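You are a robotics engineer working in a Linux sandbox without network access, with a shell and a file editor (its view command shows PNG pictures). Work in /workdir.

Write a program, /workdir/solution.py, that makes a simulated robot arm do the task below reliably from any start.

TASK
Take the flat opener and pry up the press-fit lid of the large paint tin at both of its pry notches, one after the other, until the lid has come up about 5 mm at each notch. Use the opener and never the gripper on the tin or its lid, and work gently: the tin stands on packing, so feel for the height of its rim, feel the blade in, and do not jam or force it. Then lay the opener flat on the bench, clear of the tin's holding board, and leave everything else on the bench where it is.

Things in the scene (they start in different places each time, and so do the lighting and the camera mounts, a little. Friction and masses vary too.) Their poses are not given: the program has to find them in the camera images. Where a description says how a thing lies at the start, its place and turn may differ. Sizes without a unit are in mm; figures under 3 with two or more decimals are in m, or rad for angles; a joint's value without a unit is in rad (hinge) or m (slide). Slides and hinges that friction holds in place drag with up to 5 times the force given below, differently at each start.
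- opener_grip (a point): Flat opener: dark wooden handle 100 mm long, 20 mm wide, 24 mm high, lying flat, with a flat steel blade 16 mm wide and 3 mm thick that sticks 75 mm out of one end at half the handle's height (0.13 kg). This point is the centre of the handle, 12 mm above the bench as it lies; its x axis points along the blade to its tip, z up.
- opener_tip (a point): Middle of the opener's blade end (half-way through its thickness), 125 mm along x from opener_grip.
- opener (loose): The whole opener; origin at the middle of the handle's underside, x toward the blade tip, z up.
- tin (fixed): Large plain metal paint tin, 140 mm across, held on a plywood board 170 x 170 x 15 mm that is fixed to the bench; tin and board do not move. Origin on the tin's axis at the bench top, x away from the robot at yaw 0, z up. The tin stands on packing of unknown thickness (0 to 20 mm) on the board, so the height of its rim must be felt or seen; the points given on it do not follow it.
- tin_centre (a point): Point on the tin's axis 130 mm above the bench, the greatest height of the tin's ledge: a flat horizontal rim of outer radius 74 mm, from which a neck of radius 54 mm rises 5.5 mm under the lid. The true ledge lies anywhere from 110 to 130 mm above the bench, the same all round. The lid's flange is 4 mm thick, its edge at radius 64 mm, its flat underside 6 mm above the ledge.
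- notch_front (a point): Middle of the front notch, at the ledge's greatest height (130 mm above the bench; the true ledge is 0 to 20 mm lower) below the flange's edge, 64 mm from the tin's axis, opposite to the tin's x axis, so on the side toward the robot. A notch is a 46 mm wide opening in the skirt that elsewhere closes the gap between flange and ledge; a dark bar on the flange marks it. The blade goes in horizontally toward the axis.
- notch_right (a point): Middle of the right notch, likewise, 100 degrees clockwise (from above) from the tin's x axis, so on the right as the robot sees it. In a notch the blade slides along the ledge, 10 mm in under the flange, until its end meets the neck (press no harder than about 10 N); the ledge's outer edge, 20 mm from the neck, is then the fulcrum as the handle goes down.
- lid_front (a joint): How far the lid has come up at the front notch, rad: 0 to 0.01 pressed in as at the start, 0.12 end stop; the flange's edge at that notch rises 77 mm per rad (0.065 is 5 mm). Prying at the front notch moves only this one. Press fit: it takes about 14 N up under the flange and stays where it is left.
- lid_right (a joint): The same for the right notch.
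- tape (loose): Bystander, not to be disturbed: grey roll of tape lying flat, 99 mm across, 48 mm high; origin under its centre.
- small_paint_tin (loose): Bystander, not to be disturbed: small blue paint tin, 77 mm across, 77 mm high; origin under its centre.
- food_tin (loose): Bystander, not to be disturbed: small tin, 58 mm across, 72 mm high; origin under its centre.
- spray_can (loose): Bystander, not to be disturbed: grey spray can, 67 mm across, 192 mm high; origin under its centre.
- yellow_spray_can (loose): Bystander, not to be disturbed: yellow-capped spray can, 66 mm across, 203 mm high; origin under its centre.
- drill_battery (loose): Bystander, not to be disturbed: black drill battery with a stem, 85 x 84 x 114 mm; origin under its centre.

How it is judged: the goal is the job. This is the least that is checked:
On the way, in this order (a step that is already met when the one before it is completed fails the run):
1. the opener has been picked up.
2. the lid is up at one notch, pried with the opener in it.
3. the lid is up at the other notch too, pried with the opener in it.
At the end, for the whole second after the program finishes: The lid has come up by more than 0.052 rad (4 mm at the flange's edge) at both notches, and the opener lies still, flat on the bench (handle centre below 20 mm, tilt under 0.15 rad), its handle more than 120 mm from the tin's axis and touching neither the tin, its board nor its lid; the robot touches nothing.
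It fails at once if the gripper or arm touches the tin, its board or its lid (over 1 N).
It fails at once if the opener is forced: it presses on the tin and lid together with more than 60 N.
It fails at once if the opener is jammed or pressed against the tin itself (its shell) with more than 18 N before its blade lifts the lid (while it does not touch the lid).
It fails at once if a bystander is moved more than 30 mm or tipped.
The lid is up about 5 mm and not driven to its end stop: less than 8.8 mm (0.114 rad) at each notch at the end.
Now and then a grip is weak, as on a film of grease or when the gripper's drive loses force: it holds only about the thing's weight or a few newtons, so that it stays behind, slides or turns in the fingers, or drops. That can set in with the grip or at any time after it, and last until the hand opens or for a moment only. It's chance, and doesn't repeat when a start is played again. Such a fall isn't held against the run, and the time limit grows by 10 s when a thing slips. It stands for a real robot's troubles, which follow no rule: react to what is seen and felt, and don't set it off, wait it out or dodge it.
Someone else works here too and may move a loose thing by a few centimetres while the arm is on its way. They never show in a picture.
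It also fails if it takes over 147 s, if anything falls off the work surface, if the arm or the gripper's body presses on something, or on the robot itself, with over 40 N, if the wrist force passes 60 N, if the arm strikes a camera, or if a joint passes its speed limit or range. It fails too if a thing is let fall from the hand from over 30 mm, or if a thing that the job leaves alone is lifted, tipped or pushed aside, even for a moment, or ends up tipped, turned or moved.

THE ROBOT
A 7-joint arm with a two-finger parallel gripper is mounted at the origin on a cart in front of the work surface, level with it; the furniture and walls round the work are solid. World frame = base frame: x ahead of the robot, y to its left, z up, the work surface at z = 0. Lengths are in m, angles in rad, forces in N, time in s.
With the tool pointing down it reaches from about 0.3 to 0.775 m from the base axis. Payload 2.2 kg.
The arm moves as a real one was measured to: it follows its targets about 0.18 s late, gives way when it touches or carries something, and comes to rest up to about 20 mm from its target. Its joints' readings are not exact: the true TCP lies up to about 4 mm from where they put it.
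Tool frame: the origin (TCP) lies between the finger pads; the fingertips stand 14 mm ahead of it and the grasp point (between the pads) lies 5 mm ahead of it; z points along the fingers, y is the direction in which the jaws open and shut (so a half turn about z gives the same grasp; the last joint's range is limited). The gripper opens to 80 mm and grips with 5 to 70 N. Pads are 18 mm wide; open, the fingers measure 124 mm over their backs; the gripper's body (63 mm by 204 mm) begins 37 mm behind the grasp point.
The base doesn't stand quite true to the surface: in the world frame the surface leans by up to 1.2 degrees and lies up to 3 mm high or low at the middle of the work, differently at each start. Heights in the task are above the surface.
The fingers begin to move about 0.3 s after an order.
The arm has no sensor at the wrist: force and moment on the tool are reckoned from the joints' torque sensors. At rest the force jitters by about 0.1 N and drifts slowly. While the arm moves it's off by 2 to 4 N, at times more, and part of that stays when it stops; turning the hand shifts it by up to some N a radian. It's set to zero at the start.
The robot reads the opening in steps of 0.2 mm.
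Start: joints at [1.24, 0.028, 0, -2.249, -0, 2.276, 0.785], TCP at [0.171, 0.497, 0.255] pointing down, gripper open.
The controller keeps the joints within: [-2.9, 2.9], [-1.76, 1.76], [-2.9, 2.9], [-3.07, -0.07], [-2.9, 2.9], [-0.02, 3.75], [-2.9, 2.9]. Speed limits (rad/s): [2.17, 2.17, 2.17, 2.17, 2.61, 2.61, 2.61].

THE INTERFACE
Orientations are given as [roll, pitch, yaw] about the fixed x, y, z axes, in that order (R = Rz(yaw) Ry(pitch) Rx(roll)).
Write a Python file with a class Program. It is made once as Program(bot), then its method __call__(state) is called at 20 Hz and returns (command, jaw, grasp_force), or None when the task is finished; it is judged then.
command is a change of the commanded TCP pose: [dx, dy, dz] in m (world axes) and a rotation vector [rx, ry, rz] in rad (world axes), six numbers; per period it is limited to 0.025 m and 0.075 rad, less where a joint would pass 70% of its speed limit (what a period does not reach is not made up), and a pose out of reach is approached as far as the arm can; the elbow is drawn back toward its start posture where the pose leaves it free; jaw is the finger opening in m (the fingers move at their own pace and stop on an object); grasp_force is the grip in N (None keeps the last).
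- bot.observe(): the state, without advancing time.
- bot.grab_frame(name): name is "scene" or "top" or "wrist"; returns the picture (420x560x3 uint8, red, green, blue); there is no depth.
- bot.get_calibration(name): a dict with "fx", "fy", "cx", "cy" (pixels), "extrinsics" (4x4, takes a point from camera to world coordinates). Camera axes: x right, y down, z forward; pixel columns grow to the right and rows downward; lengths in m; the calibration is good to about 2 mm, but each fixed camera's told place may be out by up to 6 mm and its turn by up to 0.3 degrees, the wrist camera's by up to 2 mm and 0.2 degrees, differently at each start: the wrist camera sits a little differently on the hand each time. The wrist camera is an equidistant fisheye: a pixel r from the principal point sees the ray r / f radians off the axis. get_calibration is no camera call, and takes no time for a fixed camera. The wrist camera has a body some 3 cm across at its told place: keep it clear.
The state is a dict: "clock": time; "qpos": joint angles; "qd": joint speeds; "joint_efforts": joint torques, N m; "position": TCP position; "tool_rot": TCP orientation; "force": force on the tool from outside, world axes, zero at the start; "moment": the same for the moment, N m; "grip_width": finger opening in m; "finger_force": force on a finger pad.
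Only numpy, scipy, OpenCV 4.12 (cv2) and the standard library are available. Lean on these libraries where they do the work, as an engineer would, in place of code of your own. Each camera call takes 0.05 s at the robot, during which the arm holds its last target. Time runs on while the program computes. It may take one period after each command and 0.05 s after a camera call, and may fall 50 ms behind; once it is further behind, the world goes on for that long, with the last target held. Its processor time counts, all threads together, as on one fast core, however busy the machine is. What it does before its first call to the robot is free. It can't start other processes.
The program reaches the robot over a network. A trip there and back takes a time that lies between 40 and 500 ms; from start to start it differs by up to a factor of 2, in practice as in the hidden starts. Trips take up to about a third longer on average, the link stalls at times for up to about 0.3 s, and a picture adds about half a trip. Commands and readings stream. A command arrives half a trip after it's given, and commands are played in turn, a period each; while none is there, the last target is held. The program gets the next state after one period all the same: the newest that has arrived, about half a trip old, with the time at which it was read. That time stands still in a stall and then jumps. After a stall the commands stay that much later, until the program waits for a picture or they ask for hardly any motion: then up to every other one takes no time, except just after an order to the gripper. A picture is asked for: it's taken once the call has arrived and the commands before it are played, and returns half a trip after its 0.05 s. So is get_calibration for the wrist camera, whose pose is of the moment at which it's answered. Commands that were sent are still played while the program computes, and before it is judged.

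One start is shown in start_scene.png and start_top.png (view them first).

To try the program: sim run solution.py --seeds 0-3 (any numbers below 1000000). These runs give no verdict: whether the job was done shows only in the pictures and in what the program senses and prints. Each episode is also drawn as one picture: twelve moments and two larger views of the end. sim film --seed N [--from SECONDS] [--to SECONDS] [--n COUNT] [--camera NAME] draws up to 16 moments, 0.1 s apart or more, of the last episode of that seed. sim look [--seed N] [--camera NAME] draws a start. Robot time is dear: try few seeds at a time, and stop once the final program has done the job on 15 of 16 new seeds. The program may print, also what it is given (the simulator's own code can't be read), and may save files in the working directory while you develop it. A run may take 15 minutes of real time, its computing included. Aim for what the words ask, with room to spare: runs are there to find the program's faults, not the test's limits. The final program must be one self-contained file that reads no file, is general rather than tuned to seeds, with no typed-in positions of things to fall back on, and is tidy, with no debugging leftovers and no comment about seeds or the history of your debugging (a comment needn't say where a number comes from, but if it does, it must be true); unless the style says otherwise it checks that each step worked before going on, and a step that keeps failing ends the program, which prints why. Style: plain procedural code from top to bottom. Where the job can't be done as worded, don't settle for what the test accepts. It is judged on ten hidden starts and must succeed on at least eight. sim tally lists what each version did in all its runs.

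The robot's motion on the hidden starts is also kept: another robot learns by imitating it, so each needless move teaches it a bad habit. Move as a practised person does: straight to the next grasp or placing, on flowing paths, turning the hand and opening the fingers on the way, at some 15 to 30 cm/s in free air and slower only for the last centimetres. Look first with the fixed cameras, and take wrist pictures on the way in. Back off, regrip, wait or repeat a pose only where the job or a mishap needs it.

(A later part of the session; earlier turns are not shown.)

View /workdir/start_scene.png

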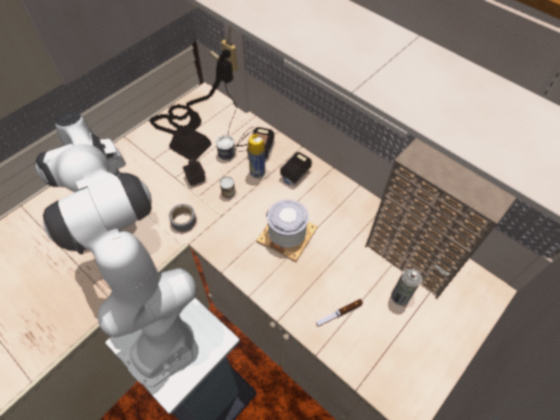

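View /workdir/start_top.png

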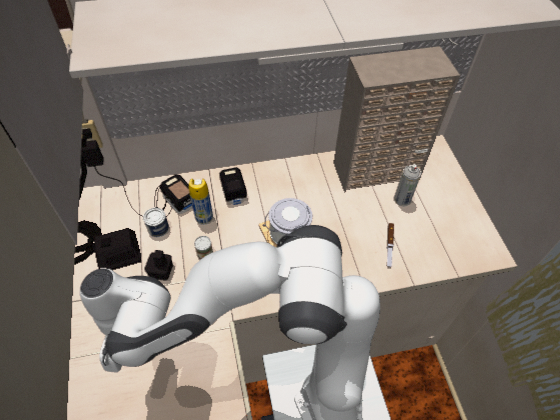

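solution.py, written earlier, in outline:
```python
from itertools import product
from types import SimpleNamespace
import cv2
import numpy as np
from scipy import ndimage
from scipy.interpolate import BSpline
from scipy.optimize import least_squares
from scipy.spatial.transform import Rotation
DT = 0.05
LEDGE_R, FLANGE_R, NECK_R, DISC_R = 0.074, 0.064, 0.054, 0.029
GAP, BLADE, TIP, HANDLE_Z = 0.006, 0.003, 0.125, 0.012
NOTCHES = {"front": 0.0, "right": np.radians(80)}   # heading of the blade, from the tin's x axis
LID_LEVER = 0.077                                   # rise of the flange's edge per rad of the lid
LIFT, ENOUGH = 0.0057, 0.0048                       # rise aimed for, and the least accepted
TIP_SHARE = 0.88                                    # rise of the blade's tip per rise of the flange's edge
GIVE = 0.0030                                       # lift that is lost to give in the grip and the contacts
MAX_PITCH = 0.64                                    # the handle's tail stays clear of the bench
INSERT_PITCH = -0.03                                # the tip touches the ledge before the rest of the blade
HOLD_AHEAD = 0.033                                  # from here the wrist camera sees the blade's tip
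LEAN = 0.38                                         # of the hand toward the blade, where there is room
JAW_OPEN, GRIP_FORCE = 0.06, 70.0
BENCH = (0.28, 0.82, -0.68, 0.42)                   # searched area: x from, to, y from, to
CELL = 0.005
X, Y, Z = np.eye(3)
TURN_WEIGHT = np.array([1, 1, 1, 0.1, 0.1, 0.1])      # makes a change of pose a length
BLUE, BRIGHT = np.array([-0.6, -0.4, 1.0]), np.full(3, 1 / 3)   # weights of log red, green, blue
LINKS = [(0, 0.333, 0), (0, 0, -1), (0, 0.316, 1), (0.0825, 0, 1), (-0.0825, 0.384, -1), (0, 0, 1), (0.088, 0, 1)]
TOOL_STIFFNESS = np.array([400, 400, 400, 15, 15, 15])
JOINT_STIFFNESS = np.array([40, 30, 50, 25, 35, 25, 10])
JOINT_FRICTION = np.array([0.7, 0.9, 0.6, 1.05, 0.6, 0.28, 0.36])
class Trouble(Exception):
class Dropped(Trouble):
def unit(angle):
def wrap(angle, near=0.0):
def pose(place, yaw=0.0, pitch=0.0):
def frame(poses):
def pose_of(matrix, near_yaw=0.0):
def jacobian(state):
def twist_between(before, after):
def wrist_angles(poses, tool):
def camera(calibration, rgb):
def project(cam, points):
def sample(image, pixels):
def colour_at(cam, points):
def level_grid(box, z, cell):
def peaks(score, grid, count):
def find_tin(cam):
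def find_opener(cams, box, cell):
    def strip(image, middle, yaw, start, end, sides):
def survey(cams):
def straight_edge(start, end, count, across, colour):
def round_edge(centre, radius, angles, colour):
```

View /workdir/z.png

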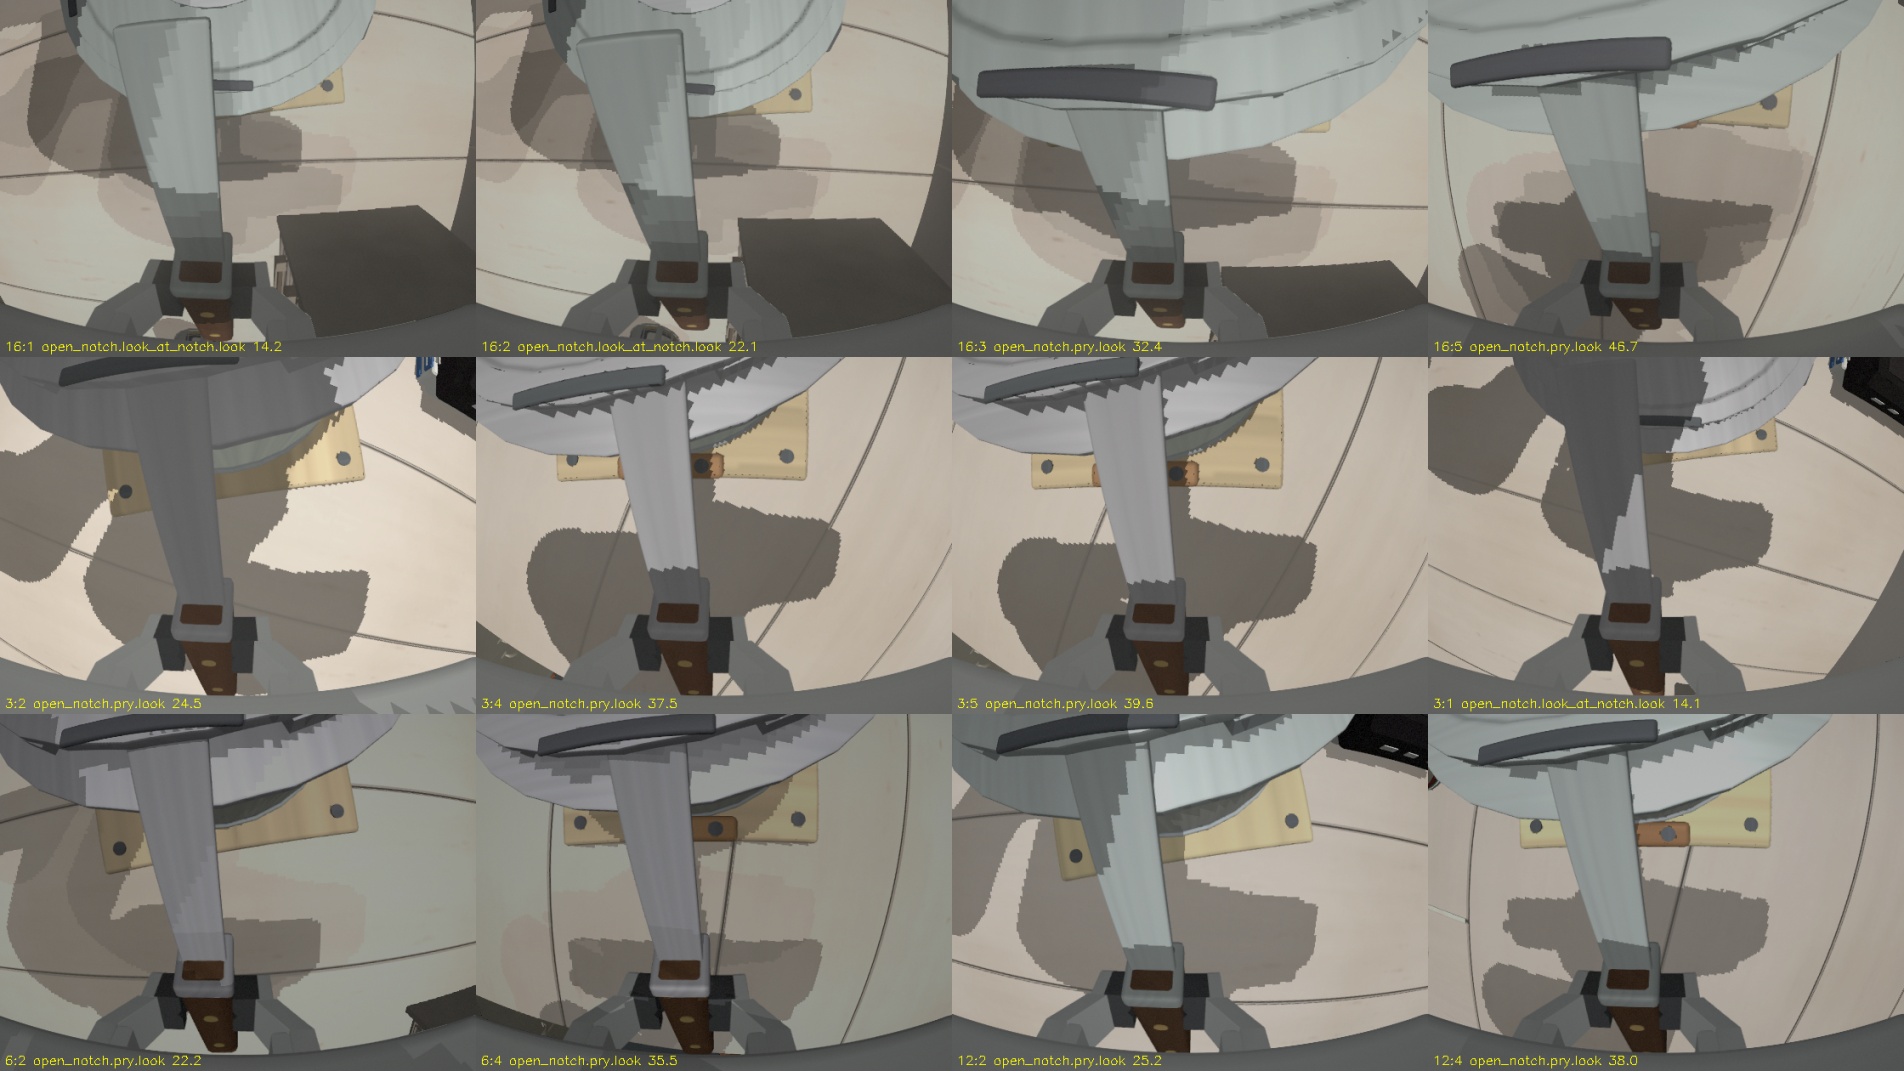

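```bash
cd /workdir && sim film --seed 16 --from 28 --to 33 --n 4 --camera top; sim film --seed 16 --from 28 --to 33 --n 4; cat > t27.py <<'E'
import pickle
from solution import *
np.set_printoptions(precision=3,suppress=True,linewidth=220)
W=pickle.load(open('d/worlds.pkl','rb'));Q=pickle.load(open('d/all.pkl','rb'))
T=tool_of(grip_at(.033,.38))
print([ (i,round(1e3*notch_room(w,w.tin[3]+1.396,T))) for i,w in enumerate(W)])
w=W[16];d=Q[16];L,P=pickle.load(open('d/s16.pkl','rb'))
l=min(L,key=lambda l:abs(l['clock']-31.0));H=hand_frame(l);print(H, w.tin,l['tin'], l['target'][3]-w.tin[3]-1.396)
print(clearances(w,pose_of(H),np.eye(4),False))
out=[]
for c in ('scene','top'):
    cam=camera(d[c+'_cal'],d[c]);im=cv2.resize(d[c],None,fx=3,fy=3,interpolation=cv2.INTER_CUBIC);print(cam['extrinsics'][:3,3])
    G=level_grid(BENCH,0,CELL)
    for q in project(cam,G[(w.to_tall<0)]): cv2.circle(im,tuple((q*3).astype(int)),1,(0,0,255),-1)
    for b in HAND_BALLS[:10]:
        p=(H@[*b[:3],1])[:3]
        for z in (0,p[2]): cv2.circle(im,tuple((project(cam,np.r_[p[:2],z])*3).astype(int)),3,(255,0,0) if z else (0,160,0),-1)
    u=(project(cam,H[:3,3])*3).astype(int);out.append(im[max(u[1]-400,0):,max(u[0]-450,0):][:800,:900])
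    out[-1]=cv2.copyMakeBorder(out[-1],0,800-out[-1].shape[0],0,900-out[-1].shape[1],0)
cv2.imwrite('z.png',np.hstack(out)[...,::-1])
E
python3 t27.py
```

View /workdir/z.png

```text
picture: /workdir/pics/part_0_16.png
picture: /workdir/pics/part_1_16.png
[(0, 180), (1, 136), (2, 1), (3, 117), (4, 101), (5, 145), (6, 230), (7, 125), (8, 129), (9, 150), (10, 196), (11, 132), (12, 145), (13, 153), (14, 45), (15, 145), (16, 2), (17, 97), (18, 212), (19, 160), (20, 134), (21, 136), (22, 85), (23, 95), (24, 182), (25, 156), (26, 97), (27, 157), (28, 104), (29, 195), (30, 185), (31, 181)]
[[ 0.003 -1.     0.017  0.666]
 [ 0.998  0.004  0.067 -0.231]
 [-0.067  0.017  0.998  0.089]
 [ 0.     0.     0.     1.   ]] [ 0.666 -0.082  0.112  0.11   0.     0.   ] [ 0.669 -0.091  0.113  0.11   0.     0.   ] 0.06026340159546373
[0.013 0.014 0.016 0.017 0.037 0.037 0.067 0.067 0.1   0.1   0.022 0.023 0.025 0.027 0.109 0.09  0.03 ]
[-0.099 -0.542  1.454]
[-0.339  0.245  1.441]
```

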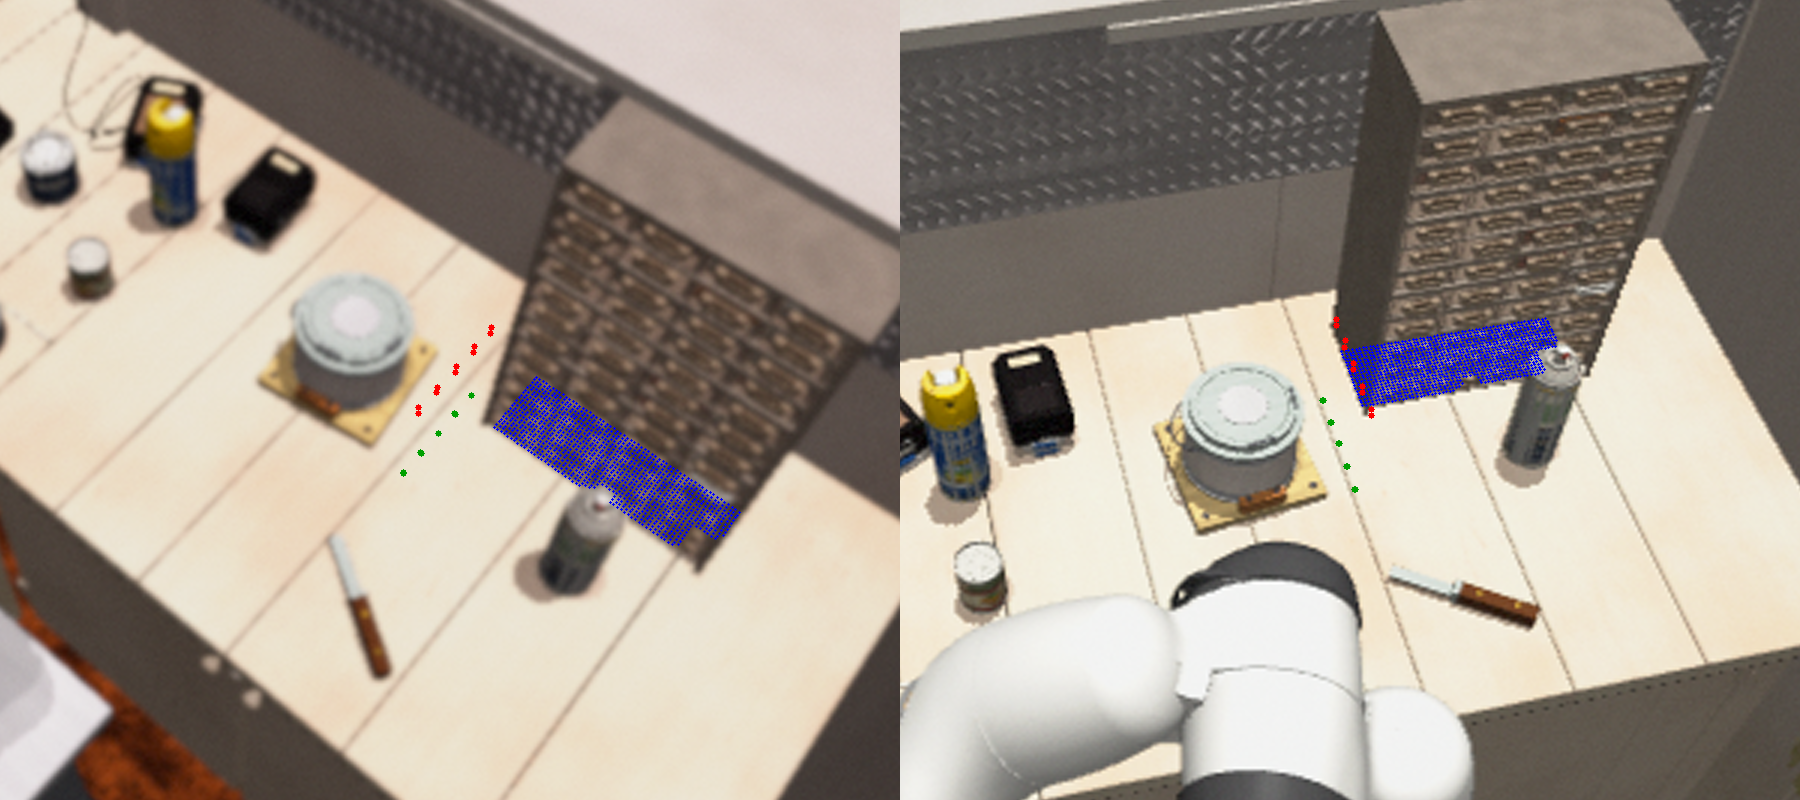

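```bash
cd /workdir && python3 - <<'E'
import pickle
from solution import *
np.set_printoptions(precision=2,suppress=True,linewidth=220)
W=pickle.load(open('d/worlds.pkl','rb'));w=W[16]
L,P=pickle.load(open('d/s16.pkl','rb'))
for l in L[::2]:
    if 29.9<l['clock']<33.6 or 44.2<l['clock']<46.9:
        h=l['target'][3];R=np.array([unit(h),unit(h+np.pi/2),Z]);H=hand_frame(l)
        print('%.2f'%l['clock'],'th %.3f'%l['meas'][4],R@(l['meas'][:3]-l['tin'][:3])*1e3,'F',R@l['force'],'M',R@l['moment'],'room %.1f'%(1e3*clearances(w,pose_of(H),np.eye(4),False).min()),np.array(l['qpos']))
E
```

View /workdir/pics/part_1_16.png

```text
29.96 th 0.202 [-52.7    1.38   7.35] F [-3.43 -2.33  2.76] M [-0.8   0.72 -0.25] room 23.2 [-0.13  0.73 -0.19 -1.63 -0.28  2.42 -0.83]
30.06 th 0.227 [-52.83   1.46   7.8 ] F [-3.98 -2.86  2.04] M [-0.84  0.83 -0.18] room 21.9 [-0.14  0.73 -0.18 -1.63 -0.26  2.42 -0.85]
30.15 th 0.249 [-52.92   1.53   8.04] F [-5.36 -1.4   2.45] M [-0.6   1.12 -0.44] room 20.9 [-0.16  0.74 -0.16 -1.62 -0.24  2.42 -0.87]
30.27 th 0.278 [-53.08   1.63   8.44] F [-6.63 -1.59  1.75] M [-0.57  1.32 -0.48] room 19.7 [-0.18  0.74 -0.14 -1.62 -0.22  2.41 -0.9 ]
30.37 th 0.302 [-53.23   1.72   8.71] F [-7.42 -1.3   1.82] M [-0.51  1.48 -0.53] room 18.6 [-0.2   0.74 -0.13 -1.61 -0.2   2.4  -0.92]
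30.44 th 0.321 [-53.34   1.75   8.9 ] F [-7.   -0.89  2.33] M [-0.46  1.45 -0.48] room 17.8 [-0.21  0.75 -0.12 -1.6  -0.18  2.4  -0.94]
30.57 th 0.351 [-53.56   1.71   9.15] F [-7.77 -0.23  2.74] M [-0.33  1.57 -0.49] room 16.5 [-0.23  0.75 -0.1  -1.59 -0.15  2.38 -0.96]
30.67 th 0.376 [-53.72   1.62   9.24] F [-8.29 -0.62  3.46] M [-0.39  1.62 -0.31] room 15.6 [-0.24  0.76 -0.08 -1.58 -0.13  2.37 -0.98]
30.75 th 0.397 [-53.85   1.57   9.35] F [-8.71 -0.41  4.41] M [-0.4   1.71 -0.23] room 15.0 [-0.25  0.77 -0.07 -1.57 -0.12  2.36 -1.  ]
30.87 th 0.426 [-54.09   1.6    9.71] F [-9.88 -0.84  4.35] M [-0.5   1.97 -0.23] room 14.1 [-0.27  0.77 -0.05 -1.56 -0.09  2.35 -1.03]
30.97 th 0.451 [-54.26   1.63   9.95] F [-10.56  -0.6    5.1 ] M [-0.52  2.15 -0.25] room 13.4 [-0.29  0.78 -0.04 -1.56 -0.07  2.34 -1.05]
31.07 th 0.472 [-54.41   1.65  10.17] F [-10.6   -1.31   5.11] M [-0.68  2.16 -0.11] room 12.8 [-0.3   0.78 -0.03 -1.55 -0.06  2.33 -1.06]
31.17 th 0.486 [-53.9    1.96  10.1 ] F [-8.81  2.23  5.49] M [-0.44  2.93 -0.05] room 13.4 [-0.31  0.79 -0.02 -1.54 -0.05  2.33 -1.08]
31.27 th 0.496 [-53.19   2.31  10.55] F [-9.03  3.19  5.65] M [-0.27  3.13 -0.03] room 14.3 [-0.32  0.79 -0.01 -1.54 -0.04  2.33 -1.09]
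31.37 th 0.508 [-52.31   2.73  11.39] F [-8.62  3.13  5.55] M [-0.33  3.21  0.06] room 15.3 [-0.32  0.79 -0.   -1.54 -0.03  2.32 -1.1 ]
31.46 th 0.518 [-51.49   3.    11.98] F [-7.91  3.14  5.78] M [-0.4   3.24  0.17] room 16.2 [-0.33  0.79  0.   -1.54 -0.02  2.32 -1.11]
32.42 th 0.548 [-49.17   3.7   13.83] F [-7.57  4.2   6.67] M [-0.69  4.61  0.47] room 16.3 [-0.34  0.79  0.02 -1.54 -0.    2.31 -1.14]
32.52 th 0.548 [-49.17   3.7   13.84] F [-7.56  4.19  6.66] M [-0.69  4.62  0.46] room 16.3 [-0.34  0.79  0.02 -1.54 -0.    2.31 -1.14]
32.65 th 0.548 [-49.17   3.7   13.84] F [-7.56  4.2   6.66] M [-0.69  4.61  0.46] room 16.3 [-0.34  0.79  0.02 -1.54 -0.    2.31 -1.14]
32.74 th 0.548 [-49.18   3.7   13.84] F [-7.53  4.14  6.66] M [-0.69  4.62  0.45] room 16.3 [-0.34  0.79  0.02 -1.54 -0.    2.31 -1.14]
32.83 th 0.548 [-49.17   3.7   13.84] F [-7.6   4.14  6.68] M [-0.68  4.61  0.45] room 16.3 [-0.34  0.79  0.02 -1.54 -0.    2.31 -1.14]
32.88 th 0.548 [-49.17   3.7   13.84] F [-7.63  4.12  6.63] M [-0.69  4.62  0.45] room 16.3 [-0.34  0.79  0.02 -1.54 -0.    2.31 -1.14]
33.05 th 0.548 [-49.19   3.7   13.84] F [-7.67  4.42  6.74] M [-0.67  4.63  0.44] room 16.3 [-0.34  0.79  0.02 -1.54 -0.    2.31 -1.14]
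33.13 th 0.547 [-49.43   3.64  13.86] F [-2.3   6.37  6.9 ] M [-0.41  3.81  0.57] room 16.2 [-0.34  0.79  0.02 -1.54 -0.    2.31 -1.14]
33.23 th 0.545 [-49.76   3.65  13.81] F [-1.07  1.74  4.26] M [-0.43  1.87  0.34] room 16.4 [-0.34  0.79  0.02 -1.54 -0.    2.31 -1.14]
33.34 th 0.532 [-50.71   3.46  13.84] F [-0.29 -0.84  2.99] M [-0.41  0.35  0.3 ] room 17.3 [-0.33  0.79  0.01 -1.54 -0.01  2.32 -1.13]
33.45 th 0.503 [-52.94   2.71  12.96] F [-0.4  -1.34 -0.57] M [-0.21 -0.05  0.11] room 14.9 [-0.31  0.78 -0.02 -1.55 -0.02  2.33 -1.11]
33.54 th 0.467 [-55.78   2.28  10.59] F [-0.48 -0.87 -0.17] M [-0.14 -0.14  0.11] room 12.4 [-0.29  0.78 -0.04 -1.55 -0.05  2.34 -1.08]
44.27 th 0.220 [-53.74  -1.55   6.46] F [-8.16  1.92  6.04] M [ 0.08  1.37 -0.53] room 155.4 [-0.12  0.44 -0.07 -2.04 -0.07  2.18  0.55]
44.33 th 0.233 [-53.79  -1.45   6.78] F [-8.36  1.48  5.74] M [ 0.04  1.43 -0.48] room 157.1 [-0.12  0.44 -0.07 -2.06 -0.07  2.2   0.55]
44.42 th 0.259 [-53.93  -1.26   7.35] F [-9.29  1.32  5.6 ] M [-0.02  1.69 -0.52] room 160.6 [-0.12  0.43 -0.07 -2.08 -0.07  2.24  0.54]
44.58 th 0.299 [-54.1   -1.04   7.98] F [-10.69   1.4    5.84] M [ 0.02  2.   -0.57] room 164.3 [-0.13  0.42 -0.06 -2.11 -0.06  2.3   0.53]
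44.62 th 0.313 [-54.17  -0.96   8.21] F [-11.53   2.06   5.84] M [ 0.12  2.18 -0.72] room 164.9 [-0.13  0.42 -0.06 -2.12 -0.06  2.32  0.53]
44.62 th 0.313 [-54.17  -0.96   8.21] F [-11.53   2.06   5.84] M [ 0.12  2.18 -0.72] room 164.9 [-0.13  0.42 -0.06 -2.12 -0.06  2.32  0.53]
44.87 th 0.377 [-54.57  -0.42   9.26] F [-12.63   2.24   5.49] M [ 0.21  2.41 -0.72] room 167.8 [-0.15  0.41 -0.05 -2.16 -0.04  2.42  0.52]
44.92 th 0.392 [-54.67  -0.32   9.51] F [-12.91   2.86   4.27] M [ 0.47  2.34 -0.8 ] room 168.4 [-0.15  0.4  -0.05 -2.17 -0.03  2.44  0.51]
45.05 th 0.421 [-54.89  -0.06   9.98] F [-12.56   2.22   4.91] M [ 0.28  2.39 -0.64] room 169.6 [-0.16  0.4  -0.04 -2.19 -0.03  2.49  0.5 ]
45.15 th 0.439 [-55.06   0.11  10.28] F [-13.09   2.35   4.47] M [ 0.36  2.45 -0.76] room 170.3 [-0.16  0.4  -0.04 -2.21 -0.02  2.51  0.5 ]
45.23 th 0.447 [-55.14   0.19  10.46] F [-12.55   2.51   3.71] M [ 0.44  2.32 -0.71] room 170.6 [-0.16  0.4  -0.04 -2.21 -0.02  2.53  0.49]
45.37 th 0.460 [-55.21   0.29  10.67] F [-12.46   2.45   3.81] M [ 0.41  2.34 -0.62] room 171.1 [-0.17  0.4  -0.03 -2.22 -0.01  2.54  0.49]
45.48 th 0.474 [-55.31   0.39  10.87] F [-12.85   2.06   4.53] M [ 0.26  2.47 -0.58] room 171.6 [-0.17  0.4  -0.03 -2.23 -0.01  2.57  0.48]
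45.58 th 0.485 [-55.42   0.5   11.07] F [-12.54   2.27   4.72] M [ 0.29  2.46 -0.58] room 172.0 [-0.17  0.4  -0.03 -2.23 -0.    2.58  0.48]
45.67 th 0.535 [-56.02   0.99  12.02] F [-12.47   2.57   4.65] M [ 0.36  2.44 -0.57] room 172.3 [-0.18  0.4  -0.02 -2.24 -0.    2.6   0.48]
46.82 th 0.535 [-56.02   0.99  12.02] F [-12.22   2.62   3.44] M [ 0.44  2.44 -0.74] room 173.9 [-0.19  0.39 -0.01 -2.26  0.01  2.66  0.46]
```

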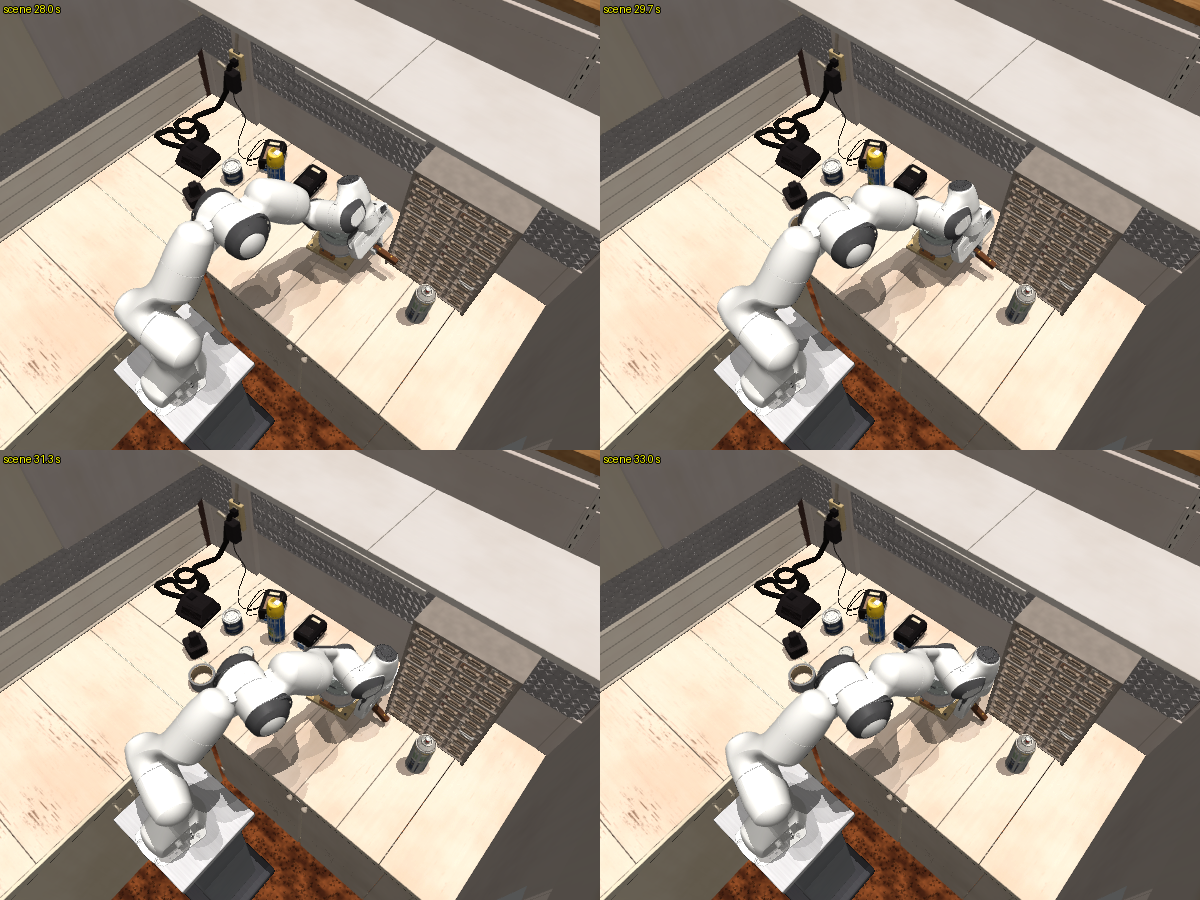

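```bash
cd /workdir && cat > t28.py <<'E'
import pickle,sys
from solution import *
np.set_printoptions(precision=1,suppress=True,linewidth=220,sign=' ')
for s in sys.argv[1:]:
  L,P=pickle.load(open('d/s%s.pkl'%s,'rb'));st=9
  for i,l in enumerate(L):
    h=l['target'][3];R=np.array([unit(h),unit(h+np.pi/2),Z])
    if 'look_at_notch.look' in L[i-1]['tag'] and 'insert' in l['tag']:
        print('\n',s,'h %.1f'%h,'rest err(world)',(l['meas']-l['target'])[:3]*1e3,end=' ');st=0
    if 'insert' in l['tag'] and st<3:
        m=R@(l['meas'][:3]-l['tin'][:3])*1e3
        if m[2]<(22,12,3.5)[st]: print('|',m[:2],'trim',(R@l['trim'][:3]*1e3)[:2],end=' ');st+=1
    if 'insert' in L[i-1]['tag'] and 'pry' in l['tag']: print('| neck',(R@(l['meas'][:3]-l['tin'][:3])*1e3),end='')
E
python3 t28.py 2 3 4 5 6 12 16 103 106
```

```text

 2 h 0.8 rest err(world) [-3.9  6.2 -2.2] | [-68.8   5.3] trim [-0.  -0.8] | [-66.9   6.3] trim [-0.4 -1.8] | [-68.6   5.2] trim [-0.9 -3.7] | neck [-52.9  -2.2   1.4]
 2 h -0.6 rest err(world) [-3.3  2.4 -1.7] | [-72.4  -2.5] trim [ 0.1 -0.2] | [-72.6  -4.9] trim [ 0.6  0.8] | [-73.2  -4.1] trim [ 2.1  2.5] | neck [-54.6   1.6   0.1]
 3 h 1.9 rest err(world) [-5.6  1.  -4.4] | [-64.7   4.2] trim [-1.5 -1.3] | [-63.6   3.9] trim [-2.2 -1.7] | [-64.9   3.9] trim [-3.  -2.4] | neck [-53.2  -4.3  -0.1]
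 3 h 0.5 rest err(world) [-4.1  2.5 -2.7] | [-72.7   5.4] trim [ 0.1 -0.9] | [-69.4   5.4] trim [ 0.1 -1.6] | [-70.7   4.9] trim [ 0.4 -2.7] | neck [-55.3  -4.2  -0.6]
 4 h -0.5 rest err(world) [-5.3  2.7 -3.5] | [-70.7  -3.9] trim [ 0.5  0.7] | [-71.  -4.] trim [ 0.5  1.4] | [-71.4  -1.6] trim [ 1.2  2. ] | neck [-53.4   1.8  -0.5]
 4 h 0.9 rest err(world) [-2.3 -0.9 -3.4] | [-66.8   5.4] trim [-0.4 -1. ] | [-67.4   5.4] trim [-0.9 -1.8] | [-68.8   3.7] trim [-1.1 -2.9] | neck [-54.   -4.5   1.4]
 5 h 1.3 rest err(world) [-5.7  3.1 -7.2] | [-68.1   4.2] trim [-0.5 -0.8] | [-65.2   4.5] trim [-1.1 -1.4] | [-66.    4.1] trim [-2.  -2.5] | neck [-53.2  -3.1   0.5]
 5 h 1.3 rest err(world) [-3.7  6.1 -3.9] | [-66.9   3.8] trim [-0.6 -0.7] | [-65.    4.6] trim [-1.2 -1.2] | [-67.5   4.5] trim [-1.8 -2.2] | neck [-53.6  -2.8   0.9]
 5 h -0.1 rest err(world) [-3.3  2.2 -3.3] | [-72.  -2.] trim [ 0.1  0. ] | [-71.9  -1.8] trim [ 0.4  0.3] | [-72.9  -1.6] trim [ 1.1  0.7] | neck [-54.8   0.   -0.3]
 6 h 1.5 rest err(world) [-3.3  1.5 -4.3] | [-67.4   3.9] trim [-0.5 -0.4] | [-64.8   3.4] trim [-1.7 -1.5] | [-67.5   3.7] trim [-3. -3.] | neck [-53.2  -5.3   1.2]
 6 h 0.1 rest err(world) [-3.7  3.6 -1.9] | [-72.    3.7] trim [ 0.3 -0.5] | [-72.2   3.5] trim [ 0.6 -1.2] | [-72.1   3.4] trim [ 1.7 -2.5] | neck [-54.4  -2.4   0.8]
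 12 h 1.7 rest err(world) [-1.1  1.3 -6.2] | [-67.7   5.7] trim [-0.5 -0.6] | [-64.5   5.3] trim [-1.3 -1.6] | [-67.5   4.8] trim [-2.3 -3. ] | neck [-52.9  -3.6   1.1]
 12 h 0.3 rest err(world) [-3.6  3.2 -3.4] | [-74.1   4.5] trim [ 0.3 -0.6] | [-70.7   3.5] trim [ 0.5 -1.2] | [-72.4   1.7] trim [ 1.3 -2. ] | neck [-54.2   1.2   0.1]
 16 h 1.5 rest err(world) [ 0.9  0.3 -6.4] | [-64.6   3.9] trim [-0.9 -0.8] | [-63.4   3.6] trim [-1.6 -1.2] | [-65.4   3.8] trim [-2.6 -2. ] 
 16 h 1.6 rest err(world) [-0.7 12.  -3.2] | [-64.1   4.1] trim [-1.6 -1.1] | [-62.9   4.1] trim [-2.2 -1.4] | [-65.    4.7] trim [-3.2 -2.4] | neck [-50.7  -2.4   2.1]
 16 h 0.1 rest err(world) [ 2.6  1.7 -3.3] | [-73.3   5.4] trim [ 0.5 -1.2] | [-69.8   5.1] trim [ 0.6 -2. ] | [-72.    2.9] trim [ 1.1 -2.9] | neck [-53.8   0.8   1.5]
 103 h 1.8 rest err(world) [-2.9  3.  -7.8] | [-68.3   2. ] trim [-1.4 -0.8] | [-65.5   1.8] trim [-2.1 -1.1] | [-66.4   2.2] trim [-2.7 -1.5] | neck [-52.2  -4.   -0. ]
 103 h 0.4 rest err(world) [-3.2  2.  -1.9] | [-72.3   2.9] trim [ 0. -1.] | [-71.8   2.2] trim [ 0.3 -1.2] | [-71.9   2. ] trim [ 0.8 -1.7] | neck [-53.7  -2.   -0.4]
 106 h 1.5 rest err(world) [-3.   3.  -5.9] | [-66.6   2.7] trim [-0.5 -0.8] | [-66.    3.2] trim [-1.2 -1.7] | [-67.   3.] trim [-2.3 -3. ] | neck [-53.1  -2.7  -0.4]
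 106 h 0.1 rest err(world) [-2.8  5.1 -1.4] | [-74.1   2.4] trim [-0.  -0.5] | [-74.3   2.1] trim [ 0.7 -0.9] | [-73.8   1.6] trim [ 2.4 -1.5] | neck [-53.7   1.3   0. ]
 106 h 0.1 rest err(world) [-3.   2.3  0.4] | [-71.8   0.6] trim [ 0.5 -0.2] | [-72.6   1.5] trim [ 0.9 -0.4] | [-71.6   2.3] trim [ 1.8 -1.1] | neck [-53.7   2.2   1.1]
```

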